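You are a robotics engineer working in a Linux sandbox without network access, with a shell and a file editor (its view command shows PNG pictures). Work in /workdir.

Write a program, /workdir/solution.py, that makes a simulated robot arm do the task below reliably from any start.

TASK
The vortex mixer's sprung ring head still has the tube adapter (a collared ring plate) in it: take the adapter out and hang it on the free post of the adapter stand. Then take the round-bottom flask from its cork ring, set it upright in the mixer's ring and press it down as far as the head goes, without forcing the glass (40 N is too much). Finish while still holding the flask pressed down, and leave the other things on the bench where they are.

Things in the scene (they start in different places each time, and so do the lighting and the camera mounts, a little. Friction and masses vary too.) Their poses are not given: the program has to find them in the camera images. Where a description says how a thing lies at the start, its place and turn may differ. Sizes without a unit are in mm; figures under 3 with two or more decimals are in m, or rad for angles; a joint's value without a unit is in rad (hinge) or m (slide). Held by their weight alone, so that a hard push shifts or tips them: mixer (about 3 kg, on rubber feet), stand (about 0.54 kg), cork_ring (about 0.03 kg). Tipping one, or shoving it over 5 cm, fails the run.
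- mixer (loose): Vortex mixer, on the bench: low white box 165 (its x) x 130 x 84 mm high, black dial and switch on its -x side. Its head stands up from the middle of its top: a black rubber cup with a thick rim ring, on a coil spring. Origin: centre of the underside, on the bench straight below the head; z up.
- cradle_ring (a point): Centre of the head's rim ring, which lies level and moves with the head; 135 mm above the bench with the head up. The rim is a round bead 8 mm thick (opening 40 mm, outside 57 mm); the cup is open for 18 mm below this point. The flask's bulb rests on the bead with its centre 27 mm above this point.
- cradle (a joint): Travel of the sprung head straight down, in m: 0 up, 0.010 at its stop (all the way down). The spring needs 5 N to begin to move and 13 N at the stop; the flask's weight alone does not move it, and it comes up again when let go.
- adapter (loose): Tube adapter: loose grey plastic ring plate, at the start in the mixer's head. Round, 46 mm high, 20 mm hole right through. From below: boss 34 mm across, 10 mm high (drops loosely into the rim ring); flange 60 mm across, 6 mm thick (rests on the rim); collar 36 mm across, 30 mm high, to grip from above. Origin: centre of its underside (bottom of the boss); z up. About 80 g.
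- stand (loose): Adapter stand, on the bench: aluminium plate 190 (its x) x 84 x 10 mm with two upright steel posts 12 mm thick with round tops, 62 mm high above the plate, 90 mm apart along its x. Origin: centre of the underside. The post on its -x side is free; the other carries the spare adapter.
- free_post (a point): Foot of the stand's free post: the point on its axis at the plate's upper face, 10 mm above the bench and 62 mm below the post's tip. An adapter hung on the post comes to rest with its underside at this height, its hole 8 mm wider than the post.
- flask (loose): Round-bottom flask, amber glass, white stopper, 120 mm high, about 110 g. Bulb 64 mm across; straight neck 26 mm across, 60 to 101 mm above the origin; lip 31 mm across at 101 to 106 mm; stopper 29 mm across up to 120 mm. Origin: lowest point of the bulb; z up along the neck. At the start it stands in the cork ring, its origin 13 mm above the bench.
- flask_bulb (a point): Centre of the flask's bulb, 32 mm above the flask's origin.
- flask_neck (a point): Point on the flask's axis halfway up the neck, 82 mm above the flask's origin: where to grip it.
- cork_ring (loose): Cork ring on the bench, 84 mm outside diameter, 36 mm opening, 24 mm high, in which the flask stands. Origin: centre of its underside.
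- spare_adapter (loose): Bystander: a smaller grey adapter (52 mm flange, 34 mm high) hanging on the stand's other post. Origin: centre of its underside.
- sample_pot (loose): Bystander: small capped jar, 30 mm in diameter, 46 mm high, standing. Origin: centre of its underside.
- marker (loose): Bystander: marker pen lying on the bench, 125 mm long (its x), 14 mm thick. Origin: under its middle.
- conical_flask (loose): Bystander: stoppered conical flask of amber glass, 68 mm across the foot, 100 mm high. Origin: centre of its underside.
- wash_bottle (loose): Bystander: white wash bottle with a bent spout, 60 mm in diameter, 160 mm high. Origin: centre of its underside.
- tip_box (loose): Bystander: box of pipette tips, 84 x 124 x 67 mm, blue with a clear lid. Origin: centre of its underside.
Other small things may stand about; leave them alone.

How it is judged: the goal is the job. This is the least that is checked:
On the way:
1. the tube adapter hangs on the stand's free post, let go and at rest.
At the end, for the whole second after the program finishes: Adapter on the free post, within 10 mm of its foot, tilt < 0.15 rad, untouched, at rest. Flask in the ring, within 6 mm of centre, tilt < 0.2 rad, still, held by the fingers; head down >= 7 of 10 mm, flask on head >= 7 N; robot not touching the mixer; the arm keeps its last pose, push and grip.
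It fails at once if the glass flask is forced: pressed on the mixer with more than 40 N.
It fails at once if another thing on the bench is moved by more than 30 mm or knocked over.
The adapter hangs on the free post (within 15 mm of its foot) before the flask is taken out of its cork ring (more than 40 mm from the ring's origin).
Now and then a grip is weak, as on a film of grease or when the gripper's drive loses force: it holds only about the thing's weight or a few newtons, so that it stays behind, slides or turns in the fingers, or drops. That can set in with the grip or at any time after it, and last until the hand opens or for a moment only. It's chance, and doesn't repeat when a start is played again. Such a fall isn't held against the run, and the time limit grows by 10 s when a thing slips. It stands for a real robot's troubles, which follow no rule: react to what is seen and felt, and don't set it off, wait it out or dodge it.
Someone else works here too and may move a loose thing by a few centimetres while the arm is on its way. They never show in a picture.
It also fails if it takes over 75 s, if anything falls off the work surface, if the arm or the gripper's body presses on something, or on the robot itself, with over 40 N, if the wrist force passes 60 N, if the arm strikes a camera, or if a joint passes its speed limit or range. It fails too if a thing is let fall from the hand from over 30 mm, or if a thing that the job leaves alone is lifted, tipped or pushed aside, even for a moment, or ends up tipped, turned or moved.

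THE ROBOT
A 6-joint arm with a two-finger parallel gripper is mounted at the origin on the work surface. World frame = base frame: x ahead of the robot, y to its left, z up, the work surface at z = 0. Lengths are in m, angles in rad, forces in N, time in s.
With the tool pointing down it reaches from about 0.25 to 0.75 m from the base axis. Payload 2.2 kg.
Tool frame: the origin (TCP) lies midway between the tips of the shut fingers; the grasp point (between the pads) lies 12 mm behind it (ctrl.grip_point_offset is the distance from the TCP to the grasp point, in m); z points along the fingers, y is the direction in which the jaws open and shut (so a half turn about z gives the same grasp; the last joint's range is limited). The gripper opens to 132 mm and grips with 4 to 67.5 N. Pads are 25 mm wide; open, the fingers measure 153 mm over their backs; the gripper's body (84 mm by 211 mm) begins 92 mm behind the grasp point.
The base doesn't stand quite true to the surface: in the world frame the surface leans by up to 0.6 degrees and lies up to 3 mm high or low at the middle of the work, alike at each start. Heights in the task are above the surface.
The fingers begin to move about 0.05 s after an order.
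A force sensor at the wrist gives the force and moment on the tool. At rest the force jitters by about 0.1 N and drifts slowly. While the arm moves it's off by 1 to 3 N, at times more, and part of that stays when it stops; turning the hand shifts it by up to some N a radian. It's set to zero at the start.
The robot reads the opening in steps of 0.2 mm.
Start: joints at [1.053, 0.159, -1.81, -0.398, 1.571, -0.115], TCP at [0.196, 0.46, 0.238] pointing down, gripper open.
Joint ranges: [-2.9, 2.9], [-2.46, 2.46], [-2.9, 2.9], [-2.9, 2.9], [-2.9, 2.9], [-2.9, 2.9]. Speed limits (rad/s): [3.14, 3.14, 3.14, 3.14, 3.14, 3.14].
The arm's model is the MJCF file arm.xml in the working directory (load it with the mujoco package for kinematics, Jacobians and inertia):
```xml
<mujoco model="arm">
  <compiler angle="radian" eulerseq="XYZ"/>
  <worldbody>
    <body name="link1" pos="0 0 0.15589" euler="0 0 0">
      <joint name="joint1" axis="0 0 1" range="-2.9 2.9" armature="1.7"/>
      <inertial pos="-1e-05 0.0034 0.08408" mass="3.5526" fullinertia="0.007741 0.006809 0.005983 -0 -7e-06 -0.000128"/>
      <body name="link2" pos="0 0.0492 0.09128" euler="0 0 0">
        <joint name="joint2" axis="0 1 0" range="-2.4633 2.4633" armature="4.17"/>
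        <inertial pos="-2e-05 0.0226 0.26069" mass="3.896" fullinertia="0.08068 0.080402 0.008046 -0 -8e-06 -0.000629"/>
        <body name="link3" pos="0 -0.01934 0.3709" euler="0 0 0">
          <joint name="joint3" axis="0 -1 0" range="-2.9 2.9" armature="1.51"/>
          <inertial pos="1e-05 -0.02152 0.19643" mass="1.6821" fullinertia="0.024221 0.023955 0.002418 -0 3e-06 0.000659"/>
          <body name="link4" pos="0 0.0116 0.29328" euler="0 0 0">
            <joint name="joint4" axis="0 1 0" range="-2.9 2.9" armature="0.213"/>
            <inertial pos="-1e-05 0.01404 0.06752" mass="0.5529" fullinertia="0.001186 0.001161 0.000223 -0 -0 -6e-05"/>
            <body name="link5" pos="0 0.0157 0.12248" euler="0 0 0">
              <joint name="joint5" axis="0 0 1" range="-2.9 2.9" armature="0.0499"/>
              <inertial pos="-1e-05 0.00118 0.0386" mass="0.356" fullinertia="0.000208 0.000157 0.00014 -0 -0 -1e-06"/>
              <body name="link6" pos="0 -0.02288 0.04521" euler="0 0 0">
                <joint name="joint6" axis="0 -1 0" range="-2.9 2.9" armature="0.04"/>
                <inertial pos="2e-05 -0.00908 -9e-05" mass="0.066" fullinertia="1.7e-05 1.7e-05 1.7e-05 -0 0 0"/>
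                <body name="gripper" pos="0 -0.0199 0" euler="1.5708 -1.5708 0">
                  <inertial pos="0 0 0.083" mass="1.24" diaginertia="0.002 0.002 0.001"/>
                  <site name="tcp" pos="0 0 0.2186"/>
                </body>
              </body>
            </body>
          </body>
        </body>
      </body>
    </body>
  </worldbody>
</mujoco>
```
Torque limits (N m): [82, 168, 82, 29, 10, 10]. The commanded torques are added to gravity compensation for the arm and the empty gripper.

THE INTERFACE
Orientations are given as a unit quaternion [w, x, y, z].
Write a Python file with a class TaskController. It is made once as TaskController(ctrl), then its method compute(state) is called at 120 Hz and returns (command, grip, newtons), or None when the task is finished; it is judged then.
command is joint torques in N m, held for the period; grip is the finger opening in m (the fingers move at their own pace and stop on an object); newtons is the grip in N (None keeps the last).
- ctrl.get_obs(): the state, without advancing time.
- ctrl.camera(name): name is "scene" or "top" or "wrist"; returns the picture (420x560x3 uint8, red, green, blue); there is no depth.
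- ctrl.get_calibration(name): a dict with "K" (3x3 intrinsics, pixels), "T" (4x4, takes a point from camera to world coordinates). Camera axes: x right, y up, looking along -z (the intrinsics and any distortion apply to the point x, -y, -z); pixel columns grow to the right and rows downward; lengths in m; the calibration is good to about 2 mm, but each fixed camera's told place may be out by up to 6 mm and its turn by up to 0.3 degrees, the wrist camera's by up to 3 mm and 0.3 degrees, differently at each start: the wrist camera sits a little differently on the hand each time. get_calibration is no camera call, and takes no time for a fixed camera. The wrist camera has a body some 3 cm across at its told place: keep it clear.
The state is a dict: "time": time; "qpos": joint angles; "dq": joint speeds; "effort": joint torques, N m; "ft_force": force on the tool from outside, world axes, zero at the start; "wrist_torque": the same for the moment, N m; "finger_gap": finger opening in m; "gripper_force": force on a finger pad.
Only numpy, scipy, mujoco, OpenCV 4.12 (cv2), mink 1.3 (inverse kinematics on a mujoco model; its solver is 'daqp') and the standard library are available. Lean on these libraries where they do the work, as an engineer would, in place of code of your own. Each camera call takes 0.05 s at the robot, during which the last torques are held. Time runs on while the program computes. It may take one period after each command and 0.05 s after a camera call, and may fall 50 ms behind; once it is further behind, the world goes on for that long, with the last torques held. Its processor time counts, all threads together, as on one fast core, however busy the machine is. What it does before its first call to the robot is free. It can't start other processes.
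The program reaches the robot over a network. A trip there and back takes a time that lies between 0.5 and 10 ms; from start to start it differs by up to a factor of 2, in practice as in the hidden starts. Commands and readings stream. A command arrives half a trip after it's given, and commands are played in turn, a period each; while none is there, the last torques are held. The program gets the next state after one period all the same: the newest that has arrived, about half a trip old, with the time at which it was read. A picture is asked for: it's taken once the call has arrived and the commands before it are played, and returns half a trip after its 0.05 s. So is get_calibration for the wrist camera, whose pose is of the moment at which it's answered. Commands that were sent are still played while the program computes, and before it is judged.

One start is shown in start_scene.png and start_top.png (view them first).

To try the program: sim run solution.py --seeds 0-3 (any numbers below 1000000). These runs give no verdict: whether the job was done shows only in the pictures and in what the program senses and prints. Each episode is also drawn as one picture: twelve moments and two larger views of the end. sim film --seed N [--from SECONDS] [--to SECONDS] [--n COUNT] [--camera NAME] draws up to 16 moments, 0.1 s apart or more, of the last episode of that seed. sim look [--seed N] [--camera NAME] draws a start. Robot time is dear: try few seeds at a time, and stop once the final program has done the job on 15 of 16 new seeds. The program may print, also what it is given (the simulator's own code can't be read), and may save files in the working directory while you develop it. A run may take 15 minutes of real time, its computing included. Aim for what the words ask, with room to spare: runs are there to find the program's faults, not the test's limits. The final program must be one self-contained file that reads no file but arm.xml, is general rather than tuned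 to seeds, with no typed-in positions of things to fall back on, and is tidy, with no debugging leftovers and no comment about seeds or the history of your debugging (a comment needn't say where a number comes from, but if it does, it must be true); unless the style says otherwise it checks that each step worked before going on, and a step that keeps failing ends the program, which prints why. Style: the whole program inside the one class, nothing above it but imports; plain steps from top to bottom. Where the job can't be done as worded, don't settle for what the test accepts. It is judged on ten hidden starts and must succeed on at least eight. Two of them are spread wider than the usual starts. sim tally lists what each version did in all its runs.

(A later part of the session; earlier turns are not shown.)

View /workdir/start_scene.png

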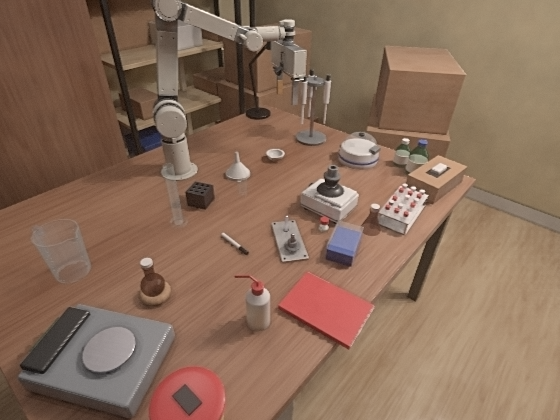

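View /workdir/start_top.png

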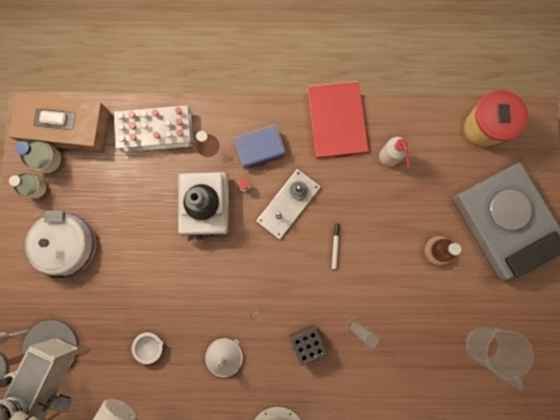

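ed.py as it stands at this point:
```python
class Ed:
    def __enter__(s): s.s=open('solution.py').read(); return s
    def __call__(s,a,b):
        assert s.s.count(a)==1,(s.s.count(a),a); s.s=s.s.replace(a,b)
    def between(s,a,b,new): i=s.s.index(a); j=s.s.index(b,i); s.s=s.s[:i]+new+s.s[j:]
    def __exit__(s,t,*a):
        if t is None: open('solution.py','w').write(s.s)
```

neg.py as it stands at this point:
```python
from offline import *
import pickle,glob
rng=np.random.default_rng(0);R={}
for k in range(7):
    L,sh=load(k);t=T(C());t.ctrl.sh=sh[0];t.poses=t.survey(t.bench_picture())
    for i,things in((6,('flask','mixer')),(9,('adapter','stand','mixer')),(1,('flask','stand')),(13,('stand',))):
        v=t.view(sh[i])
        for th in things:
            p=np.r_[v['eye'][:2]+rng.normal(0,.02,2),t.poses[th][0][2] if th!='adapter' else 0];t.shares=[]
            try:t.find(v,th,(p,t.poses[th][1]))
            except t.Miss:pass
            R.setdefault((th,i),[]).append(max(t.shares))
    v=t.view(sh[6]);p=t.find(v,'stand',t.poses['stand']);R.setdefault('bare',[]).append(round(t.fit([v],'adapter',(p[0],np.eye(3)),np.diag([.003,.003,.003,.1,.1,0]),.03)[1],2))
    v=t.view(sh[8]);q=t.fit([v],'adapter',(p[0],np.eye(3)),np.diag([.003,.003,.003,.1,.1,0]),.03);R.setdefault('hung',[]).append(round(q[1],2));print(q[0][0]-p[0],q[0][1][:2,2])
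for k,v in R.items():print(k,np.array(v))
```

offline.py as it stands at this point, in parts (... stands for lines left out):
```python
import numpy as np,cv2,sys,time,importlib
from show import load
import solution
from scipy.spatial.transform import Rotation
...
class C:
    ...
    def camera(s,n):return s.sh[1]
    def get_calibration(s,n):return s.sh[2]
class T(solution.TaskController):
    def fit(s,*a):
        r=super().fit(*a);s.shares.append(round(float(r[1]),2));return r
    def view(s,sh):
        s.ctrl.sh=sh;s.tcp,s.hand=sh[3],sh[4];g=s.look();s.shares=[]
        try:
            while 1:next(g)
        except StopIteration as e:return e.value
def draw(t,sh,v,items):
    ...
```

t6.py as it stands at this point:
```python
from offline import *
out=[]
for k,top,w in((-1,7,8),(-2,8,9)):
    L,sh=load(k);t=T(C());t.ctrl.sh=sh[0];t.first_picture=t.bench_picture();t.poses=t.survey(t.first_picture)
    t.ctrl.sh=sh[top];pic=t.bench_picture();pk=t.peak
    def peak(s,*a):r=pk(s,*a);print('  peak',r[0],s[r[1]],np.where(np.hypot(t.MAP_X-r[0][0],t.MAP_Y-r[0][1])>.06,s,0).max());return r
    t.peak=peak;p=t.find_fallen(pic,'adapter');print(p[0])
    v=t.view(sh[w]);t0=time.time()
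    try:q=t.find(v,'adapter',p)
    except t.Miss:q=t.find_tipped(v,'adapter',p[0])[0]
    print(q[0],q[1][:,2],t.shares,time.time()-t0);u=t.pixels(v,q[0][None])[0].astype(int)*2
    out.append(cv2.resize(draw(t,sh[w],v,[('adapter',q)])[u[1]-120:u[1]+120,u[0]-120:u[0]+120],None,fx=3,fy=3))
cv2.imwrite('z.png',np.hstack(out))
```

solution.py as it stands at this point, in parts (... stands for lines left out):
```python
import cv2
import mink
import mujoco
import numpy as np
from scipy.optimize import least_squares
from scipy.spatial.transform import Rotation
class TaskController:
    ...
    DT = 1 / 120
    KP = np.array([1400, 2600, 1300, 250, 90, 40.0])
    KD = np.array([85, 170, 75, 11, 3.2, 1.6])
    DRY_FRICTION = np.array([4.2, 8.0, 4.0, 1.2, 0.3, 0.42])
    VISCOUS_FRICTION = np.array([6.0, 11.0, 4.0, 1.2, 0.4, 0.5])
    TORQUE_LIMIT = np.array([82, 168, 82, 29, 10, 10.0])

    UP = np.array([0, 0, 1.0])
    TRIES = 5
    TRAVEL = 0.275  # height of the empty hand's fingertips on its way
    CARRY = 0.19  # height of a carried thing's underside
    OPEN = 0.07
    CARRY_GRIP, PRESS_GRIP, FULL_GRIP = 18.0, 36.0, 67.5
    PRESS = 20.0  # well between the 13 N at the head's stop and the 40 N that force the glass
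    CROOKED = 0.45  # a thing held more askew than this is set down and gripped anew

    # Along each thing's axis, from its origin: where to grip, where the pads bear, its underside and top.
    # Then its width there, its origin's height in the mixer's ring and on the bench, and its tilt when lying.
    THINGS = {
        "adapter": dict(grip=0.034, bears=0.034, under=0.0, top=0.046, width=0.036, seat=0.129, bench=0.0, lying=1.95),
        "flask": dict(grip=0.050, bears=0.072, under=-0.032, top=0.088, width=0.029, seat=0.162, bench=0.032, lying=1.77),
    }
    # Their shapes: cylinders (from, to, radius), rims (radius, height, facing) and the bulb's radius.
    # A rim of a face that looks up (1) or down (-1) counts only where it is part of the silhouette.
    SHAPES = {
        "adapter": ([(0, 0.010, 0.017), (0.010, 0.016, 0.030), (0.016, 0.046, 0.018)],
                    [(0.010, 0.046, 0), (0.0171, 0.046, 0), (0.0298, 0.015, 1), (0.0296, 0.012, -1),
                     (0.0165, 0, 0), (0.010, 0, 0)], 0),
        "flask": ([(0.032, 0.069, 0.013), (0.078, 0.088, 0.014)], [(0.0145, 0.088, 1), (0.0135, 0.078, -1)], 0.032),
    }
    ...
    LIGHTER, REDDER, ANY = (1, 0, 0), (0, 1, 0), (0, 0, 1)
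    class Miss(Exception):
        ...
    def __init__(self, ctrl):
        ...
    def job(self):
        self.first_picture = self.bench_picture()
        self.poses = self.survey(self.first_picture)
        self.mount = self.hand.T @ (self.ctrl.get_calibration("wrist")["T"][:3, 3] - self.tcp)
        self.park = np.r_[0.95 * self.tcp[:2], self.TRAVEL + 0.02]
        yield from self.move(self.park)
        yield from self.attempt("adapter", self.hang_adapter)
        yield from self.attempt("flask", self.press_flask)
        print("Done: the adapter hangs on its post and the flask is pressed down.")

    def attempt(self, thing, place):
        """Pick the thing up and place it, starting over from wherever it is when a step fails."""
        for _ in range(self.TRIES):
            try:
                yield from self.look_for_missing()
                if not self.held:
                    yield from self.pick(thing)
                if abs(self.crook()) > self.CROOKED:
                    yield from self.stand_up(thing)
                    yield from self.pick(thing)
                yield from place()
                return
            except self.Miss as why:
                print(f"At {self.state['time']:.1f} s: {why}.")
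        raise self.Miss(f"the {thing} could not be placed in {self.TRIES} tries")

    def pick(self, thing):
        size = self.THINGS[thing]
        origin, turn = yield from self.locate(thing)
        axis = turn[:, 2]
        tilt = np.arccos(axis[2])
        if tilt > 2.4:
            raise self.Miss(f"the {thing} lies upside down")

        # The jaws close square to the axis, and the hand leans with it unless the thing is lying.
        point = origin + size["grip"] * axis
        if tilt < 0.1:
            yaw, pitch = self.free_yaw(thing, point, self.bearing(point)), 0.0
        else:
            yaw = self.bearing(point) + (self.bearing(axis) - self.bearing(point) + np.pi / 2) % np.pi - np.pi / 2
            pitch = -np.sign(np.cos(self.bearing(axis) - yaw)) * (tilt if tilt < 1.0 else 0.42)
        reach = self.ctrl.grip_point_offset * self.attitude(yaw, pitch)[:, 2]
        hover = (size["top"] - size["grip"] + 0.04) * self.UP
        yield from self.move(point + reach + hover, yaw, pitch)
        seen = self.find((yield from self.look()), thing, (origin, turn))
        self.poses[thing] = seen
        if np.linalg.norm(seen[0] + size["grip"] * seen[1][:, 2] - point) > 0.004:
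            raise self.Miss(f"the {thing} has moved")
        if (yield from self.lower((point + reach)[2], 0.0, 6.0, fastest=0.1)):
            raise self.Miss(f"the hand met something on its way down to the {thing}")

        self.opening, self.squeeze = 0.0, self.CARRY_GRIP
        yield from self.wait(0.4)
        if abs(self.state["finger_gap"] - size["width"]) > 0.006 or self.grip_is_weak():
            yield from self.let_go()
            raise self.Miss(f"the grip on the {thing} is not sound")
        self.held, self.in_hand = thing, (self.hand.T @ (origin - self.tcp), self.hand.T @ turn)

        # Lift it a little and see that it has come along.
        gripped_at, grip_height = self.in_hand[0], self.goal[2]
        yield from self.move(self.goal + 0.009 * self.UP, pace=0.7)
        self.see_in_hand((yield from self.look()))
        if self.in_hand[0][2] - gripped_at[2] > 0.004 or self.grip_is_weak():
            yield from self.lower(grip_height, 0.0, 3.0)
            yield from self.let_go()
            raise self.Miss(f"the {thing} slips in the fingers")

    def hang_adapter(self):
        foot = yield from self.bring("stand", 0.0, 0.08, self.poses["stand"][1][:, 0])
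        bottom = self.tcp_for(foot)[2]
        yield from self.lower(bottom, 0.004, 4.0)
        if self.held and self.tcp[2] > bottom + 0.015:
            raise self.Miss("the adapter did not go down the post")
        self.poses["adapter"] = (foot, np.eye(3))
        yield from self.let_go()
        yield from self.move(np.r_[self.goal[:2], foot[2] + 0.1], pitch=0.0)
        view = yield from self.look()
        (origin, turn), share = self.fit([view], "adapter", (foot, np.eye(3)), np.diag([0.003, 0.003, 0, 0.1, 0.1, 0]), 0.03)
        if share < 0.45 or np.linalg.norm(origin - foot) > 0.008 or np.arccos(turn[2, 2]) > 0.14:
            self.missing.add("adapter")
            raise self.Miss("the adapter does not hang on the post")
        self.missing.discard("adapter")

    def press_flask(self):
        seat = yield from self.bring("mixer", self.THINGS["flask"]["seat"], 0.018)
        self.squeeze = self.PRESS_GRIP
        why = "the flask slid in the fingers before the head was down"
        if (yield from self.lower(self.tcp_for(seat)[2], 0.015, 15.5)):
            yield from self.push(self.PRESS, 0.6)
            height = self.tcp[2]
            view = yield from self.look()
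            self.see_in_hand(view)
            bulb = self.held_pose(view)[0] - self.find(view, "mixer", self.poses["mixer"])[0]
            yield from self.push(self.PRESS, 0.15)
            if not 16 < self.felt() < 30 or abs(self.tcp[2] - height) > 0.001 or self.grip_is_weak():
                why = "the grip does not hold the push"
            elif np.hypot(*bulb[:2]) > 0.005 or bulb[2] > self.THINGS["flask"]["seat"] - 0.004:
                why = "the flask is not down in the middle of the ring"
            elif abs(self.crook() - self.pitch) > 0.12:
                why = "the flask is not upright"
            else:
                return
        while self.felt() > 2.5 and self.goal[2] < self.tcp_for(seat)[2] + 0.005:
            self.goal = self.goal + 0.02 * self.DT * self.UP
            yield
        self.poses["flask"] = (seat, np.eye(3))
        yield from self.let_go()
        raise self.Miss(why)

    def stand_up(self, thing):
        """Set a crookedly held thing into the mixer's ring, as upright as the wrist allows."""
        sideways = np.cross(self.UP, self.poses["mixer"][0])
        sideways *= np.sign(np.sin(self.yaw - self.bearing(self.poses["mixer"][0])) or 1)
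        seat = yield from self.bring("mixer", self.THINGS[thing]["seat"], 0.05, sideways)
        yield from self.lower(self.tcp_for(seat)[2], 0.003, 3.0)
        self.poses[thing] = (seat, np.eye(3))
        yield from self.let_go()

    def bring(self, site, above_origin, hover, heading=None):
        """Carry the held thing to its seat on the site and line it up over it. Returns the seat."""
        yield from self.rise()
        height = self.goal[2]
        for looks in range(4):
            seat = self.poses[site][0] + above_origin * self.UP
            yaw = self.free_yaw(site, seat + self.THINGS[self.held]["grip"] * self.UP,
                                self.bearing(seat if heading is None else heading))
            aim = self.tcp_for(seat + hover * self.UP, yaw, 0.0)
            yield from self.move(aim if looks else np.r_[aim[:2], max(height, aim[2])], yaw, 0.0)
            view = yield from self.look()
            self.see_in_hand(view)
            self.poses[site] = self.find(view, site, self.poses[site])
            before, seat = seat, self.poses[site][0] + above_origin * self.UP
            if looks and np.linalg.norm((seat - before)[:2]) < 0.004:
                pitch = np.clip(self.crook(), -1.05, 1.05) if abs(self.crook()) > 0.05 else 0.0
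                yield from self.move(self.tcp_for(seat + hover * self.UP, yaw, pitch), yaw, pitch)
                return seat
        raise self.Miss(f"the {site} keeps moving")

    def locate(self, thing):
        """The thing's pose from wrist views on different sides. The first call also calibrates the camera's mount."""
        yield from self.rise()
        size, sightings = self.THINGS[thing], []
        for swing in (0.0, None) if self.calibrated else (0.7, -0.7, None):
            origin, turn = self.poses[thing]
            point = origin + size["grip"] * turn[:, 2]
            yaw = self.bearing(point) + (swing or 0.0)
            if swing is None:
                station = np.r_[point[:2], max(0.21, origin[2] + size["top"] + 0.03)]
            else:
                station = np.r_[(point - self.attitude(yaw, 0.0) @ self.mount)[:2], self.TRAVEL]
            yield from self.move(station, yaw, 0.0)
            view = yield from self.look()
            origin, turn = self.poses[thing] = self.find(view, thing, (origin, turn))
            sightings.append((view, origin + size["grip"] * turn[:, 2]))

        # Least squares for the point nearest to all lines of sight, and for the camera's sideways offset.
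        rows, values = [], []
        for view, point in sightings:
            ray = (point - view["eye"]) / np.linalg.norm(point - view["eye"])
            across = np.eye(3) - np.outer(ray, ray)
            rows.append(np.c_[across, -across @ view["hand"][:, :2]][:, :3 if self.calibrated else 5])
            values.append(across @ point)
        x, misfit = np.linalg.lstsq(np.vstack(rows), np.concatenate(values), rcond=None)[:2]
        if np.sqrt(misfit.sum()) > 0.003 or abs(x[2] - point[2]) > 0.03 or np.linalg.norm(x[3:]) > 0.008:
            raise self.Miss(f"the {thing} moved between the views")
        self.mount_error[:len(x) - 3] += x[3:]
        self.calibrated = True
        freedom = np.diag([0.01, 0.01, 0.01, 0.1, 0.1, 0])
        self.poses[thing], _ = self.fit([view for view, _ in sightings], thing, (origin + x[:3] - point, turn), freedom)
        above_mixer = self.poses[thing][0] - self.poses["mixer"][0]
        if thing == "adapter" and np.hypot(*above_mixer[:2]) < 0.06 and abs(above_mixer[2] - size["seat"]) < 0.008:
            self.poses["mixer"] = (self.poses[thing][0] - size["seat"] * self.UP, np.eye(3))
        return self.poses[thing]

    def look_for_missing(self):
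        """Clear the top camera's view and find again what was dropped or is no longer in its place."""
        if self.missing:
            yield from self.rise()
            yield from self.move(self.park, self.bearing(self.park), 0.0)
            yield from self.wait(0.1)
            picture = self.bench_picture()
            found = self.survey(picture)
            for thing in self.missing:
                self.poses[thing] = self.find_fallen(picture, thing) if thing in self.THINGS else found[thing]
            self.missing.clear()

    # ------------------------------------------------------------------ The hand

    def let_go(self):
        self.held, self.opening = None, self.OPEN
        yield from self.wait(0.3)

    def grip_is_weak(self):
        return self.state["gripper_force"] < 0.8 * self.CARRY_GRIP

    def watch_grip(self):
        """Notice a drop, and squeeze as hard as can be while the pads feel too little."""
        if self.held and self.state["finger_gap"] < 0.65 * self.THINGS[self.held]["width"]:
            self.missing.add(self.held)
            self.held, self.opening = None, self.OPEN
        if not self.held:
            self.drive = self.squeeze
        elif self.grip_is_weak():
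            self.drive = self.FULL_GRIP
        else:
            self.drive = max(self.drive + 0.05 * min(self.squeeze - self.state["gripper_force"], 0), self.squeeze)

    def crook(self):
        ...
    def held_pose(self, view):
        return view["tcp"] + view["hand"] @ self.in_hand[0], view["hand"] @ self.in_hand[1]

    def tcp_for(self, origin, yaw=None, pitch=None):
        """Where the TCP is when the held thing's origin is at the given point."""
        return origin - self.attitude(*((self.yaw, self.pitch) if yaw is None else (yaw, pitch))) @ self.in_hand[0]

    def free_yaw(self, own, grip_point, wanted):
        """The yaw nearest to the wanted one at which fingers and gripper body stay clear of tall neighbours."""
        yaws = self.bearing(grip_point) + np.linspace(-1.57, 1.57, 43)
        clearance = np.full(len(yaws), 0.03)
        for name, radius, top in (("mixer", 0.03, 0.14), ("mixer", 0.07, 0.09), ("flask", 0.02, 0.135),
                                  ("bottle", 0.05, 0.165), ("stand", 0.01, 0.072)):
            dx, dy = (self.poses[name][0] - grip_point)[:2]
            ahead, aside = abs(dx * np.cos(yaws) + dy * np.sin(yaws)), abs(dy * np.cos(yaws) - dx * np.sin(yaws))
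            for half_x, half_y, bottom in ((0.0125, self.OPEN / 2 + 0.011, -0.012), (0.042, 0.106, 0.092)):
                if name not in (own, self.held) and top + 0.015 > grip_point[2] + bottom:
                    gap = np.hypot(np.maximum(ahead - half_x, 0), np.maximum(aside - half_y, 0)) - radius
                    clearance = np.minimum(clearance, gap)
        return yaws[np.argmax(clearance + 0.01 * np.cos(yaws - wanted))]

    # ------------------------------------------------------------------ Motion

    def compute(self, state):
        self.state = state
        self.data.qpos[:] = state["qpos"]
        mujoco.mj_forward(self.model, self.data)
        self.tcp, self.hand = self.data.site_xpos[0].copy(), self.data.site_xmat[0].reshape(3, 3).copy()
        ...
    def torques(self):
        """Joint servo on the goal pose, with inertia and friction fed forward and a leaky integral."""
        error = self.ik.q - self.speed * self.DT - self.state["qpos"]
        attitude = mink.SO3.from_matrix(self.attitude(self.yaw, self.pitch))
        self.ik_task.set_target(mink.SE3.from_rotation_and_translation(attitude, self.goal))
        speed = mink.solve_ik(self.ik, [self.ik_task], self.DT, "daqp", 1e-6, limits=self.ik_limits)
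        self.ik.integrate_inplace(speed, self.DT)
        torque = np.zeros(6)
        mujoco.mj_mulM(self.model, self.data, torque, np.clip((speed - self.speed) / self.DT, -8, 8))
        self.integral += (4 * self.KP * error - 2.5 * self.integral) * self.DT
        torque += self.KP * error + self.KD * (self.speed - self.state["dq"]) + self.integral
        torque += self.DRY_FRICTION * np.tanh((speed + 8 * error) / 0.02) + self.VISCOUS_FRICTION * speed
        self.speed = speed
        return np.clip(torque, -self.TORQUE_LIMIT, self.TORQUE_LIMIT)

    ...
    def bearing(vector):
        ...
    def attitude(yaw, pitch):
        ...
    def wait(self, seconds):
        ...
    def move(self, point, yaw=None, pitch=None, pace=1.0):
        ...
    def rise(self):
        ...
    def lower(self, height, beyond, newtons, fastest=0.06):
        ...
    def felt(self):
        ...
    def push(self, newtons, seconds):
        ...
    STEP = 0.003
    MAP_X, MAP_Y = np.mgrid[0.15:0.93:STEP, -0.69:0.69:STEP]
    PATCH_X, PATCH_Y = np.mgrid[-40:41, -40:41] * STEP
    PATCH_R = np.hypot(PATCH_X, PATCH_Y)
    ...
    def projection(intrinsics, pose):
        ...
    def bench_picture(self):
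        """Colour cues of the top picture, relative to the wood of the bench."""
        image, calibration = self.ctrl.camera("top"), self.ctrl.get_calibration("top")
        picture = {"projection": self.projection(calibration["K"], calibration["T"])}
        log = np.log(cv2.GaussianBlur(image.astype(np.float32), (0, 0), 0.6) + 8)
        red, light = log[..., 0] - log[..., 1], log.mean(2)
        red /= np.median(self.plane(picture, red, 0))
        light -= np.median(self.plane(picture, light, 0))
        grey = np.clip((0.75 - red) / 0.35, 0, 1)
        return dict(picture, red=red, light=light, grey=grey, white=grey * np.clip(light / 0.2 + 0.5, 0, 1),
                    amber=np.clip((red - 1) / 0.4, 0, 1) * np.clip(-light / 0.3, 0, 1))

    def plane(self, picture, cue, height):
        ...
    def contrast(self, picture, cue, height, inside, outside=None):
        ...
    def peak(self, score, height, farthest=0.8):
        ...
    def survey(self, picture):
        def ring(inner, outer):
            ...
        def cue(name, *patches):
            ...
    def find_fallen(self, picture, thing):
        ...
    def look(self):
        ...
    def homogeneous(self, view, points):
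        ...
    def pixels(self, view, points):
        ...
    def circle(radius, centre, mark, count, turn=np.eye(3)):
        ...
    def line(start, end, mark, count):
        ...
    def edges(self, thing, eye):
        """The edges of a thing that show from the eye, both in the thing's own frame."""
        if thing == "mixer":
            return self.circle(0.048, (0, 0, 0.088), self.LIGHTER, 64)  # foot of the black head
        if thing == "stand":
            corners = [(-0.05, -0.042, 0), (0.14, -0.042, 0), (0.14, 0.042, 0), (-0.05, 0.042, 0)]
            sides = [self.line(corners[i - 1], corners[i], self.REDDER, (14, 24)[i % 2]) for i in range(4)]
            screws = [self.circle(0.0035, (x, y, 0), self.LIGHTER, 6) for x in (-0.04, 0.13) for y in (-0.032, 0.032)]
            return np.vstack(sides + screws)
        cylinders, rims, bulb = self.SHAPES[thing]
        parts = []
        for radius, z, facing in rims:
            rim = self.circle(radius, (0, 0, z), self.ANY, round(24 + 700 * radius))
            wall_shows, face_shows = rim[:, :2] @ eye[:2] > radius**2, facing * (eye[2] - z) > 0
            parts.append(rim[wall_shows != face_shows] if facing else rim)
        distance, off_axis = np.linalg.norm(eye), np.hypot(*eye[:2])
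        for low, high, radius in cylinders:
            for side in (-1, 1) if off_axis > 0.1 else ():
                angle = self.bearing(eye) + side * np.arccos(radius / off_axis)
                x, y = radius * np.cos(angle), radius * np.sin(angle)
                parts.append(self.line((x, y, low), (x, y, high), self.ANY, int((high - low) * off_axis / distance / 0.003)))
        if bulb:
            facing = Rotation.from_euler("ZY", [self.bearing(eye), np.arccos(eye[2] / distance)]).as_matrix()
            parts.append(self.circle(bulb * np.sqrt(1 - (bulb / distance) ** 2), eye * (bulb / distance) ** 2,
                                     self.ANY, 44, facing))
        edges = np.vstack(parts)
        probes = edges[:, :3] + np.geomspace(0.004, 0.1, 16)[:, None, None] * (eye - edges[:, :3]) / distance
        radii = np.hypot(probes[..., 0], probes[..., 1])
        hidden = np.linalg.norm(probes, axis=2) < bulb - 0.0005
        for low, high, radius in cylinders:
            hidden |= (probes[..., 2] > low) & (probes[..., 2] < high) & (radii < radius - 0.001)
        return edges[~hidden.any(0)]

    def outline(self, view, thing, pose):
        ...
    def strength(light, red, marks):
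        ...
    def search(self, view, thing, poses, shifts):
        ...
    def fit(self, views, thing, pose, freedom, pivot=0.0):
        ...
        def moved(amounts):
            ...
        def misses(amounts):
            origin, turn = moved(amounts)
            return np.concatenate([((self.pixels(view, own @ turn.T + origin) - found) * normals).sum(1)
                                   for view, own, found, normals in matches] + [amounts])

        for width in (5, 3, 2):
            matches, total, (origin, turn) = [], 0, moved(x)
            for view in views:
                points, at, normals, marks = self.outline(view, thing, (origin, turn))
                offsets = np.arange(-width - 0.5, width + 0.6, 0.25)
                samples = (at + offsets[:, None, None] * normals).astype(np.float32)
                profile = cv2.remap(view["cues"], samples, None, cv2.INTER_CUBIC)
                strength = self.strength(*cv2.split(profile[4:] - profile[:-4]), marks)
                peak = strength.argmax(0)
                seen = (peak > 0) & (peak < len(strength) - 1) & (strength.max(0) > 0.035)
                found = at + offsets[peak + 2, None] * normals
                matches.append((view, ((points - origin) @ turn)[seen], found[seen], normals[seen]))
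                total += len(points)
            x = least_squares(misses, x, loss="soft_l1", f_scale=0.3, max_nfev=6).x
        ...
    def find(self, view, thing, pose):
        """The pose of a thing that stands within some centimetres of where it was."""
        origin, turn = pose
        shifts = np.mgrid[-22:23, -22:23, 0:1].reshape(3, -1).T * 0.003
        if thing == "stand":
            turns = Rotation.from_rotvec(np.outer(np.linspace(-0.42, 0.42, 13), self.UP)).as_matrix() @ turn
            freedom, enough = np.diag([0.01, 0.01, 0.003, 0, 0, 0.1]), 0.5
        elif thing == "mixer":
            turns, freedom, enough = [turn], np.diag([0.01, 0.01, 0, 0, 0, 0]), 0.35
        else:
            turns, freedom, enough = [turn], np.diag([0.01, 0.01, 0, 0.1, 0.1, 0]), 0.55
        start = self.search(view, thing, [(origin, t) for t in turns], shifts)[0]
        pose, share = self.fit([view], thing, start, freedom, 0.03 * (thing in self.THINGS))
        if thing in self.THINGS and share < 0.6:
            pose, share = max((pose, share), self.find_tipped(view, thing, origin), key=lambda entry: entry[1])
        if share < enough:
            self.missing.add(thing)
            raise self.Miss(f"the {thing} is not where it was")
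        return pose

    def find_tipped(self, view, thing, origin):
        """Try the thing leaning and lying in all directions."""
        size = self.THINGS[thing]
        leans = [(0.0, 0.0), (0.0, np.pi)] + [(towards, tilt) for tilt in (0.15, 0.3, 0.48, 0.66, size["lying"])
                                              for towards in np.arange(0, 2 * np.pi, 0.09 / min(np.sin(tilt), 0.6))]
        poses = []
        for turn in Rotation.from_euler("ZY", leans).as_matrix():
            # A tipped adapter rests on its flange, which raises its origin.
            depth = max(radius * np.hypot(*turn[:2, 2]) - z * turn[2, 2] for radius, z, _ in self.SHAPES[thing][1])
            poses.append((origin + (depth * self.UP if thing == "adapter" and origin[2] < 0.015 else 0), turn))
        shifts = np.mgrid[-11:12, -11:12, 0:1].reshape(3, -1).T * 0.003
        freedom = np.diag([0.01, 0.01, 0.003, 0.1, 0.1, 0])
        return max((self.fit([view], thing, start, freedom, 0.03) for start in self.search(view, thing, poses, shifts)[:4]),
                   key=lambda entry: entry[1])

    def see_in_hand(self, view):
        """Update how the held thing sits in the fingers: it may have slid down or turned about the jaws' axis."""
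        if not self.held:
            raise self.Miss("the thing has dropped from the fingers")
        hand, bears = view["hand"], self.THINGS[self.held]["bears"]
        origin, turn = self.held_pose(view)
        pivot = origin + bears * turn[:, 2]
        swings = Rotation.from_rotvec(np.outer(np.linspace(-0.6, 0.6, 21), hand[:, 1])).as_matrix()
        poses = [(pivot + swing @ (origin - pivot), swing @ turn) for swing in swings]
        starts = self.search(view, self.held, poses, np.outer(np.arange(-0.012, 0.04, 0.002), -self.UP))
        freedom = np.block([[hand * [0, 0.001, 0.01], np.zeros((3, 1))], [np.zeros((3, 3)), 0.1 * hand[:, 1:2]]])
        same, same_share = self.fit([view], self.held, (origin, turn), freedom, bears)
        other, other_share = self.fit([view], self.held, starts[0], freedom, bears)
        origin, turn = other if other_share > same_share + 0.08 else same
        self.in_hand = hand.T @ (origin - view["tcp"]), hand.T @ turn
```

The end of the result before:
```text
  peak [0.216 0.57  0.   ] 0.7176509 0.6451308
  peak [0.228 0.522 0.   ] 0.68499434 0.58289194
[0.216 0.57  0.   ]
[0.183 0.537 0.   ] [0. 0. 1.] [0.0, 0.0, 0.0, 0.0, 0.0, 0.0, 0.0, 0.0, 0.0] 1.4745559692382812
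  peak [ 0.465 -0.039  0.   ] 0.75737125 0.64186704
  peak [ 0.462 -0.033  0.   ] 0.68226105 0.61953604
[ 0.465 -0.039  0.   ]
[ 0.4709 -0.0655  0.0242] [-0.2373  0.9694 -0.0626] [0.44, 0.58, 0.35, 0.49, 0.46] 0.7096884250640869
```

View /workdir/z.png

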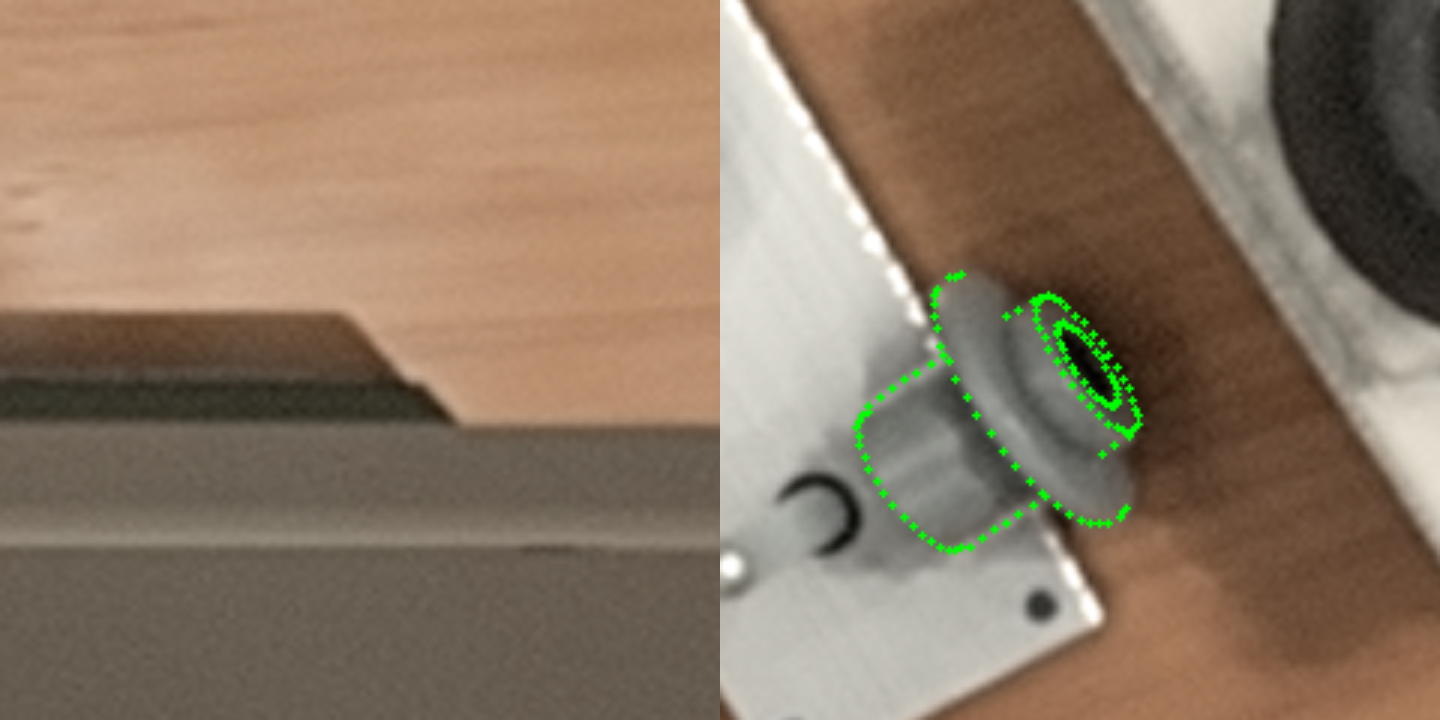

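```bash
cd /workdir; python - <<'E'
from ed import Ed
with Ed() as rep:
    rep.between("        self.first_picture = self.bench_picture()","        yield from self.attempt(\"adapter\"",'''        self.mount = self.hand.T @ (self.ctrl.get_calibration("wrist")["T"][:3, 3] - self.tcp)
        self.park = np.r_[0.95 * self.tcp[:2], self.TRAVEL + 0.02]
        self.first_picture = yield from self.bench_picture()
        self.poses = self.survey(self.first_picture)
''')
    rep('''            yield from self.move(self.park, self.bearing(self.park), 0.0)
            yield from self.wait(0.1)
            picture = self.bench_picture()
''','''            picture = yield from self.bench_picture()
''')
    rep('"""Clear the top camera\'s view and find again what was dropped or is no longer in its place."""','"""Find again, with the top camera, what was dropped or is no longer in its place."""')
    rep('''        """Colour cues of the top picture, relative to the wood of the bench."""
''','''        """Clear the top camera's view and take its picture, as colour cues relative to the wood of the bench."""
        yield from self.move(self.park, self.bearing(self.park), 0.0)
        yield from self.wait(0.15)
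''')
    rep("CARRY = 0.19 ","CARRY = 0.185 ")
    rep.between("    # Along each thing's axis","    # Their shapes",'''    # Along each thing's axis, from its origin: its underside, its middle, where to grip, where the pads bear, its top.
    # Then its width at the grip, its origin's height in the mixer's ring and on the bench, and its tilt when lying.
    THINGS = {
        "adapter": dict(under=0.0, middle=0.018, grip=0.034, bears=0.034, top=0.046,
                        width=0.036, seat=0.129, bench=0.0, lying=1.85),
        "flask": dict(under=-0.032, middle=0.0, grip=0.050, bears=0.072, top=0.088,
                      width=0.029, seat=0.162, bench=0.032, lying=1.77),
    }
''')
    rep.between("        if tilt < 0.1:\n","        reach = self.ctrl",'''        if tilt < 0.1:
            yaw, pitch = self.free_yaw(thing, point, self.bearing(point)), 0.0
        else:
            yaw = self.bearing(point) + (self.bearing(axis) - self.bearing(point) + np.pi / 2) % np.pi - np.pi / 2
            pitch = -np.sign(np.cos(self.bearing(axis) - yaw)) * (tilt if tilt < 1.0 else 0.42)
        if self.clearance(thing, point, yaw, pitch) < -0.005:
            raise self.Miss(f"there is no room to grip the {thing}")
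''')
    rep("the hand leans with it unless the thing is lying.","the hand leans with it: part of the way, if the thing is lying.")
    rep.between("    def free_yaw","    # ------------------------------------------------------------------ Motion",'''    def clearance(self, own, grip_point, yaw, pitch):
        """Distance of the open fingers and the gripper's body from the tall neighbours, taken as balls."""
        at = {name: pose[0] for name, pose in self.poses.items()}
        balls = [(at["mixer"] + 0.115 * self.UP, 0.035), (at["bottle"] + 0.125 * self.UP, 0.05)]
        balls += [(at["mixer"] + [0.05 * np.cos(a), 0.05 * np.sin(a), 0.066], 0.02) for a in np.arange(12) * np.pi / 6]
        if own != "flask":
            balls.append((at["flask"] + 0.075 * self.poses["flask"][1][:, 2], 0.02))
        centres = (np.array([centre for centre, _ in balls]) - grip_point) @ self.attitude(yaw, pitch)
        finger = self.OPEN / 2 + 0.005
        boxes = [((0, side * finger, -0.04), (0.0125, 0.005, 0.052)) for side in (-1, 1)]
        boxes.append(((0, 0, -0.142), (0.042, 0.106, 0.05)))
        gaps = [np.linalg.norm(np.maximum(abs(centres - middle) - half, 0), axis=1) for middle, half in boxes]
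        return np.min(np.array(gaps) - [radius for _, radius in balls])

    def free_yaw(self, own, grip_point, wanted):
        """The yaw nearest to the wanted one that leaves the hand room."""
        return max(self.bearing(grip_point) + np.linspace(-1.57, 1.57, 21),
                   key=lambda yaw: min(self.clearance(own, grip_point, yaw, 0.0), 0.025) + 0.01 * np.cos(yaw - wanted))

''')
    rep.between("    def bring(self","    def locate",'''    def bring(self, thing, site, above_origin, hover, heading):
        """Carry the held thing to its seat on the site and line it up over it. Returns the seat."""
        yield from self.rise()
        seat = self.poses[site][0] + above_origin * self.UP
        for looks in range(4):
            yaw = self.free_yaw(thing, seat + self.THINGS[thing]["grip"] * self.UP, self.bearing(heading))
            aim = self.tcp_for(seat + hover * self.UP, yaw, 0.0)
            yield from self.move(aim if looks else np.r_[aim[:2], max(self.goal[2], aim[2])], yaw, 0.0)
            view = yield from self.look()
            self.see_in_hand(view)
            self.poses[site] = self.find(view, site, self.poses[site])
            before, seat = seat, self.poses[site][0] + above_origin * self.UP
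            if looks and np.linalg.norm((seat - before)[:2]) < 0.004:
                pitch = np.clip(self.crook(), -1.05, 1.05) if abs(self.crook()) > 0.05 else 0.0
                yield from self.move(self.tcp_for(seat + hover * self.UP, yaw, pitch), yaw, pitch)
                self.check_held()
                return seat
        raise self.Miss(f"the {site} keeps moving")

''')
    rep('self.bring("stand", 0.0','self.bring("adapter", "stand", 0.0')
    rep('self.bring("mixer", self.THINGS["flask"]["seat"], 0.018)','self.bring("flask", "mixer", self.THINGS["flask"]["seat"], 0.018, self.poses["mixer"][0])')
    rep('self.bring("mixer", self.THINGS[thing]','self.bring(thing, "mixer", self.THINGS[thing]')
    rep('''        if not self.held:
            raise self.Miss("the thing has dropped from the fingers")
        hand''','''        self.check_held()
        hand''')
    rep("    def grip_is_weak",'''    def check_held(self):
        if not self.held:
            raise self.Miss("the thing has dropped from the fingers")

    def grip_is_weak''')
    rep('"daqp", 1e-6','"daqp", 1e-4')
    rep('''        size, sightings = self.THINGS[thing], []
''','''        size, sightings = self.THINGS[thing], []
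        if not 0.27 < np.hypot(*self.poses[thing][0][:2]) < 0.79:
            raise self.Miss(f"the {thing} is out of reach")
''')
    rep("self.find_tipped(view, thing, origin)","self.find_tipped(view, thing, (origin, turn))")
    rep.between("    def find_tipped","        shifts = np.mgrid[-11",'''    def find_tipped(self, view, thing, pose):
        """Try the thing upright, upside down, and leaning or lying in all directions."""
        size = self.THINGS[thing]
        middle = pose[0] + size["middle"] * pose[1][:, 2]
        leans = [(0.0, 0.0), (0.0, np.pi)] + [(towards, tilt) for tilt in (0.15, 0.3, 0.48, 0.66, size["lying"])
                                              for towards in np.arange(0, 2 * np.pi, 0.09 / min(np.sin(tilt), 0.7))]
        poses = [(middle - size["middle"] * turn[:, 2], turn) for turn in Rotation.from_euler("ZY", leans).as_matrix()]
''')
    rep('''                found = at + offsets[peak + 2, None] * normals
''','''                found = at + offsets[peak + 2, None] * normals
                slopes = cv2.remap(view["slopes"], found[None].astype(np.float32), None, cv2.INTER_LINEAR).reshape(-1, 2, 2)
                seen &= np.sum(np.einsum("nac,na->nc", slopes, normals) ** 2, 1) > 0.8 * np.sum(slopes**2, (1, 2))
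''')
E
python - <<'E'
import re
s=open('offline.py').read()
s=s.replace("    def view(s,sh):","""    def pic(s,sh):
        s.ctrl.sh=sh;s.park=s.goal=np.array([.2,.4,.3]);g=s.bench_picture()
        try:
            while 1:next(g)
        except StopIteration as e:return e.value
    def view(s,sh):""").replace("t.bench_picture()","t.pic(sh[0])")
open('offline.py','w').write(s)
s=open('neg.py').read().replace("t.bench_picture()","t.pic(sh[0])");open('neg.py','w').write(s)
E
cat > t6.py <<'E'
from offline import *
out=[]
for k,p0,ws in((-1,[.505,.045,0],(8,10,12)),(-2,[.465,-.039,0],(9,11,13))):
  for w in ws:
    L,sh=load(k);t=T(C());p=(np.array(p0),np.eye(3))
    v=t.view(sh[w]);t0=time.time()
    q=t.find_tipped(v,'adapter',p)[0]
    print(q[0],q[1][:,2],t.shares,time.time()-t0);u=t.pixels(v,q[0][None])[0].astype(int)*2
    out.append(cv2.resize(draw(t,sh[w],v,[('adapter',q)])[u[1]-100:u[1]+100,u[0]-100:u[0]+100],(600,600)))
cv2.imwrite('z2.png',np.hstack(out[::3]))
E
python t6.py; sed -i 's/0.1, 0.1, 0\]), 0.55/0.1, 0.1, 0]), 0.42/; s/share < 0.6:/share < 0.55:/' solution.py; python offline.py | grep -v "inhand0\|tri" | sed 's/\[[-0-9. ]\{20,\}\]//g' | cut -c1-100 | paste - - - -; python neg.py
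```

View /workdir/z2.png

```text
[0.4993 0.0491 0.0022] [-0.4985  0.071   0.864 ] [0.2, 0.34, 0.42, 0.38] 0.743582010269165
[0.4995 0.0487 0.0015] [-0.4994  0.0841  0.8623] [0.23, 0.36, 0.29, 0.37] 0.6813743114471436
[0.4992 0.0491 0.0021] [-0.4911  0.0705  0.8682] [0.31, 0.38, 0.24, 0.38] 0.6716828346252441
[ 0.4703 -0.0638  0.0171] [-0.2318  0.9708 -0.0622] [0.26, 0.45, 0.26, 0.42] 0.8912041187286377
[ 0.4703 -0.0647  0.0201] [-0.2232  0.9735 -0.051 ] [0.25, 0.47, 0.27, 0.42] 0.47675061225891113
[ 0.4703 -0.0638  0.0169] [-0.2319  0.9705 -0.0665] [0.24, 0.45, 0.27, 0.4] 0.5290958881378174
run 0	  adapter 1  [ 0.0085 -0.0012] [0.9] 0.03	  adapter 2  [0.0031 0.0067] [0.82] 0.02	  adapter 3  [-0.011   0.0051] [0.77] 0.02
   inhand 4  -0.007 [0.62, 0.62] 0.06	   inhand 5  -0.002 [0.57, 0.57] 0.06	   inhand 6  0.019 [0.65, 0.65] 0.06   stand  [0.7] 0.15	   inhand 7  0.024 [0.62, 0.57] 0.06   stand  [0.65] 0.16
  hung  [-0.0082  0.0052] [0.67]	  flask 9  [ 0.0063 -0.0022] [0.95] 0.02	  flask 10  [ 0.0153 -0.0127] [0.88] 0.02	   inhand 11  0.014 [0.64, 0.63] 0.06
   inhand 12  0.014 [0.65, 0.65] 0.05	   inhand 13  0.015 [0.57, 0.57] 0.06   mixer  [1.0] 0.02	   inhand 14  0.017 [0.64, 0.64] 0.04   mixer  [0.7] 0.01	   inhand 15  0.030 [0.63, 0.66] 0.05   mixer  [0.69] 0.02 bulb 
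run 1	  adapter 1  [0.016  0.0037] [0.77] 0.03	  adapter 2  [0.0215 0.0066] [0.67] 0.03	  adapter 3  [-0.0136 -0.0171] [0.71] 0.03
   inhand 4  0.001 [0.62, 0.58] 0.05	   inhand 5  0.004 [0.67, 0.65] 0.07	   inhand 6  0.015 [0.5, 0.49] 0.08   stand  [0.75] 0.14	   inhand 7  0.020 [0.52, 0.51] 0.05   stand  [0.67] 0.15
  hung  [0.0082 0.0026] [0.71]	  flask 9  [ 0.0064 -0.0037] [0.99] 0.03	  flask 10  [ 0.0126 -0.015 ] [0.9] 0.02	   inhand 11  0.014 [0.72, 0.7] 0.05
   inhand 12  0.015 [0.7, 0.7] 0.05	   inhand 13  0.014 [0.63, 0.63] 0.04   mixer  [0.97] 0.02	   inhand 14  0.008 [0.63, 0.63] 0.05   mixer  [0.73] 0.02	   inhand 15  0.036 [0.65, 0.58] 0.05   mixer  [0.66] 0.02 bulb 
run 2	  adapter 1  [0.0067 0.0109] [0.84] 0.03	  adapter 2  [0.0132 0.0105] [0.88] 0.03	  adapter 3  [-0.0046  0.0076] [0.79] 0.03
   inhand 4  -0.001 [0.62, 0.62] 0.04	   inhand 5  0.001 [0.54, 0.54] 0.04	   inhand 6  0.038 [0.54, 0.54] 0.04   stand  [0.81] 0.15	   inhand 7  0.015 [0.46, 0.48] 0.04   stand  [0.69] 0.14
  hung  [0.0147 0.031 ] [0.59]	  flask 9  [0.0045 0.0021] [0.96] 0.02	  flask 10  [0.02   0.0078] [0.86] 0.03	   inhand 11  0.015 [0.69, 0.69] 0.04
   inhand 12  0.016 [0.76, 0.76] 0.05	   inhand 13  0.016 [0.72, 0.72] 0.04   mixer  [0.97] 0.02	   inhand 14  0.016 [0.7, 0.7] 0.03   mixer  [0.67] 0.03	   inhand 15  0.034 [0.59, 0.59] 0.04   mixer  [0.69] 0.02 bulb 
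run 3	  adapter 1  [-0.0002  0.0163] [0.79] 0.03	  adapter 2  [-0.0007  0.0105] [0.81] 0.03	  adapter 3  [-0.0054  0.0154] [0.82] 0.03
   inhand 4  -0.011 [0.64, 0.64] 0.05	   inhand 5  -0.008 [0.58, 0.58] 0.05	   inhand 6  0.020 [0.48, 0.48] 0.05   stand  [0.71] 0.15	   inhand 7  0.014 [0.48, 0.49] 0.05   stand  [0.62] 0.13
  hung  [-0.0025  0.0146] [0.61]	  flask 9  [0.0054 0.0001] [0.96] 0.03	  flask 10  [ 0.0248 -0.0036] [0.8] 0.02	   inhand 11  0.013 [0.65, 0.65] 0.04
   inhand 12  0.014 [0.65, 0.65] 0.04	   inhand 13  0.015 [0.62, 0.62] 0.03   mixer  [1.0] 0.01	   inhand 14  0.014 [0.55, 0.58] 0.03   mixer  [0.88] 0.01	   inhand 15  0.037 [0.39, 0.39] 0.03   mixer  [0.7] 0.01 bulb 
run 4	  adapter 1  [0.0155 0.0035] [0.79] 0.03	  adapter 2  [-0.0074 -0.0053] [0.86] 0.03	  adapter 3  [-0.0166  0.0006] [0.77] 0.03
   inhand 4  -0.030 [0.59, 0.58] 0.08	   inhand 5  -0.025 [0.62, 0.62] 0.06	   inhand 6  0.009 [0.62, 0.62] 0.08   stand  [0.7] 0.14	   inhand 7  0.002 [0.54, 0.51] 0.07   stand  [0.7] 0.14
  hung  [-0.011  0.005] [0.62]	  flask 9  [0.0065 0.0001] [1.0] 0.02	  flask 10  [0.0251 0.0044] [0.94] 0.02	   inhand 11  0.014 [0.61, 0.59] 0.04
   inhand 12  0.014 [0.69, 0.69] 0.04	   inhand 13  0.014 [0.7, 0.7] 0.04   mixer  [1.0] 0.02	   inhand 14  0.010 [0.62, 0.62] 0.05   mixer  [0.78] 0.02	   inhand 15  0.031 [0.56, 0.56] 0.06   mixer  [0.69] 0.02 bulb 
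run 5	  adapter 1  [0.0042 0.0022] [0.82] 0.04	  adapter 2  [-0.0056  0.0057] [0.82] 0.03	  adapter 3  [-0.0158  0.0072] [0.83] 0.03
   inhand 4  -0.022 [0.72, 0.72] 0.05	   inhand 5  -0.027 [0.73, 0.73] 0.05	   inhand 6  0.014 [0.69, 0.69] 0.05   stand  [0.69] 0.16	   inhand 7  0.017 [0.6, 0.62] 0.06   stand  [0.69] 0.19
  hung  [-0.0215 -0.0045] [0.61]	  flask 9  [ 0.0063 -0.0037] [1.0] 0.02	  flask 10  [ 0.0166 -0.0017] [0.78] 0.03	   inhand 11  0.014 [0.67, 0.67] 0.05
   inhand 12  0.015 [0.66, 0.66] 0.05	   inhand 13  0.015 [0.63, 0.63] 0.06   mixer  [1.0] 0.01	   inhand 14  0.011 [0.54, 0.54] 0.04   mixer  [0.78] 0.02	   inhand 15  0.023 [0.52, 0.52] 0.05   mixer  [0.72] 0.02 bulb 
run 6	  adapter 1  [0.0191 0.0038] [0.88] 0.03	  adapter 2  [0.0231 0.0039] [0.82] 0.03	  adapter 3  [0.011  0.0065] [0.83] 0.03
   inhand 4  0.007 [0.68, 0.68] 0.05	   inhand 5  0.009 [0.63, 0.63] 0.05	   inhand 6  0.019 [0.58, 0.6] 0.05   stand  [0.73] 0.13	   inhand 7  0.027 [0.56, 0.58] 0.04   stand  [0.67] 0.15
  hung  [ 0.0218 -0.0059] [0.61]	  flask 9  [0.0103 0.0016] [1.0] 0.03	  flask 10  [0.0197 0.0066] [0.91] 0.03	   inhand 11  0.016 [0.7, 0.7] 0.05
   inhand 12  0.015 [0.69, 0.69] 0.05	   inhand 13  0.018 [0.66, 0.66] 0.04   mixer  [0.98] 0.02	   inhand 14  0.013 [0.61, 0.61] 0.04   mixer  [0.78] 0.02	   inhand 15  0.038 [0.55, 0.55] 0.05   mixer  [0.69] 0.02 bulb 
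[ 0.0003 -0.0002  0.0009] [-0.0098  0.0094]
[ 0.0004 -0.0003  0.001 ] [0.0039 0.0041]
[-0.0002 -0.0003 -0.0028] [0.0163 0.0305]
[ 0.0008 -0.0003  0.0005] [-0.0068  0.017 ]
[0.0005 0.0001 0.0014] [-0.0167 -0.0001]
[-0.      0.0004 -0.0006] [-0.0233 -0.0032]
[-0.0002 -0.0003  0.0006] [ 0.0148 -0.0045]
('flask', 6) [0.26 0.23 0.25 0.31 0.27 0.32 0.29]
('mixer', 6) [0.06 0.08 0.09 0.17 0.11 0.09 0.09]
('adapter', 9) [0.34 0.4  0.42 0.4  0.37 0.31 0.38]
('stand', 9) [0.05 0.07 0.07 0.14 0.1  0.04 0.17]
('mixer', 9) [0.06 0.11 0.22 0.14 0.2  0.16 0.25]
('flask', 1) [0.44 0.41 0.42 0.38 0.43 0.47 0.47]
('stand', 1) [0.45 0.47 0.06 0.41 0.09 0.45 0.07]
('stand', 13) [0.41 0.45 0.03 0.25 0.1  0.44 0.03]
bare [0.28 0.08 0.3  0.13 0.28 0.28 0.28]
hung [0.65 0.67 0.59 0.6  0.64 0.6  0.6 ]
```

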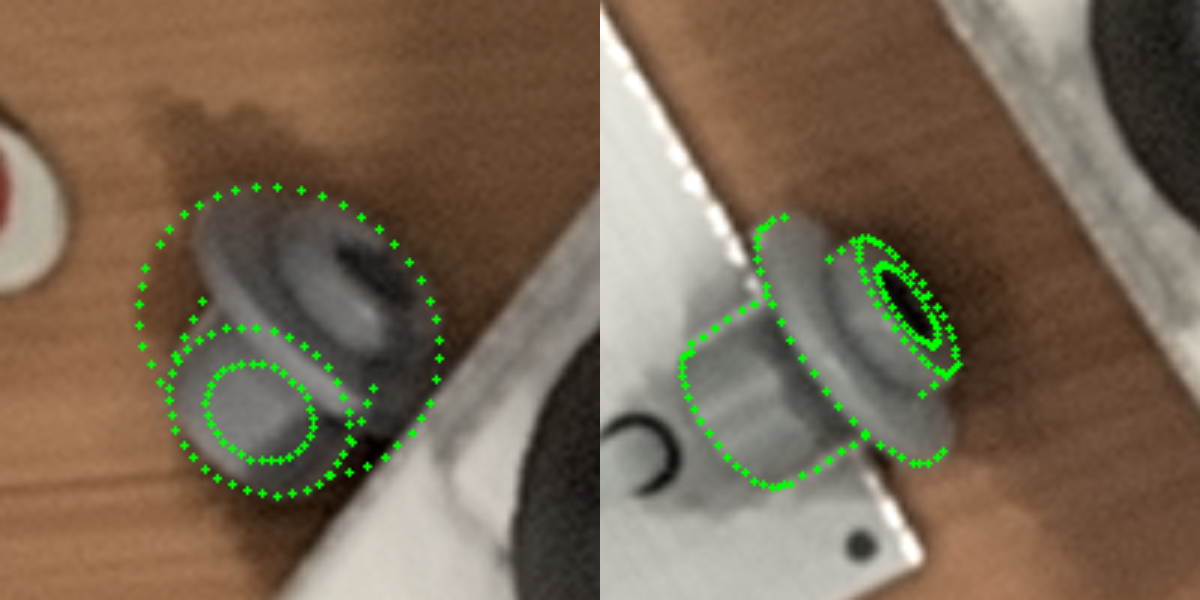

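```bash
cd /workdir; python - <<'E'
from ed import Ed
with Ed() as rep:
    rep("        return edges[~hidden.any(0)]\n","        end_on = abs(edges[:, 3:6] @ eye) > 0.85 * distance\n        return edges[~hidden.any(0) & ~end_on]\n")
    rep("lying=1.85","lying=1.95")
    rep.between("        leans = [(0.0, 0.0)","    def see_in_hand",'''        shifts = np.mgrid[-11:12, -11:12, 0:1].reshape(3, -1).T * 0.003
        freedom, fits = np.diag([0.01, 0.01, 0.003, 0.1, 0.1, 0]), []
        for tilts in ((0.01, np.pi - 0.01), (0.15, 0.3), (0.48, 0.66), (size["lying"] - 0.25,), (size["lying"],)):
            leans = [(towards, tilt) for tilt in tilts for towards in np.arange(0, 2 * np.pi, 0.09 / min(np.sin(tilt), 0.7))]
            poses = [(middle - size["middle"] * turn[:, 2], turn) for turn in Rotation.from_euler("ZY", leans).as_matrix()]
            fits += [self.fit([view], thing, start, freedom, 0.03) for start in self.search(view, thing, poses, shifts)[:2]]
        return max(fits, key=lambda entry: entry[1])

''')
E
python t6.py
```

View /workdir/z2.png

```text
[0.5016 0.0285 0.0338] [-0.5768  0.734  -0.3586] [0.22, 0.34, 0.36, 0.4, 0.41, 0.42, 0.25, 0.22, 0.5, 0.56] 1.1057956218719482
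[0.5024 0.0294 0.0306] [-0.5978  0.7177 -0.3573] [0.3, 0.27, 0.37, 0.4, 0.35, 0.35, 0.47, 0.4, 0.56, 0.55] 1.0158827304840088
[0.5019 0.029  0.0313] [-0.5801  0.7344 -0.3523] [0.24, 0.26, 0.33, 0.37, 0.37, 0.38, 0.26, 0.47, 0.53, 0.58] 0.9036879539489746
[ 0.4691 -0.0646  0.0185] [-0.2227  0.9725 -0.068 ] [0.38, 0.26, 0.37, 0.43, 0.27, 0.29, 0.49, 0.47, 0.48, 0.22] 0.9198160171508789
[ 0.4689 -0.0649  0.0194] [-0.2265  0.9723 -0.0577] [0.36, 0.27, 0.42, 0.42, 0.29, 0.23, 0.55, 0.51, 0.45, 0.22] 1.0011606216430664
[ 0.47   -0.0646  0.0192] [-0.225   0.9724 -0.0616] [0.43, 0.28, 0.37, 0.4, 0.27, 0.28, 0.52, 0.49, 0.47, 0.26] 0.9375438690185547
```

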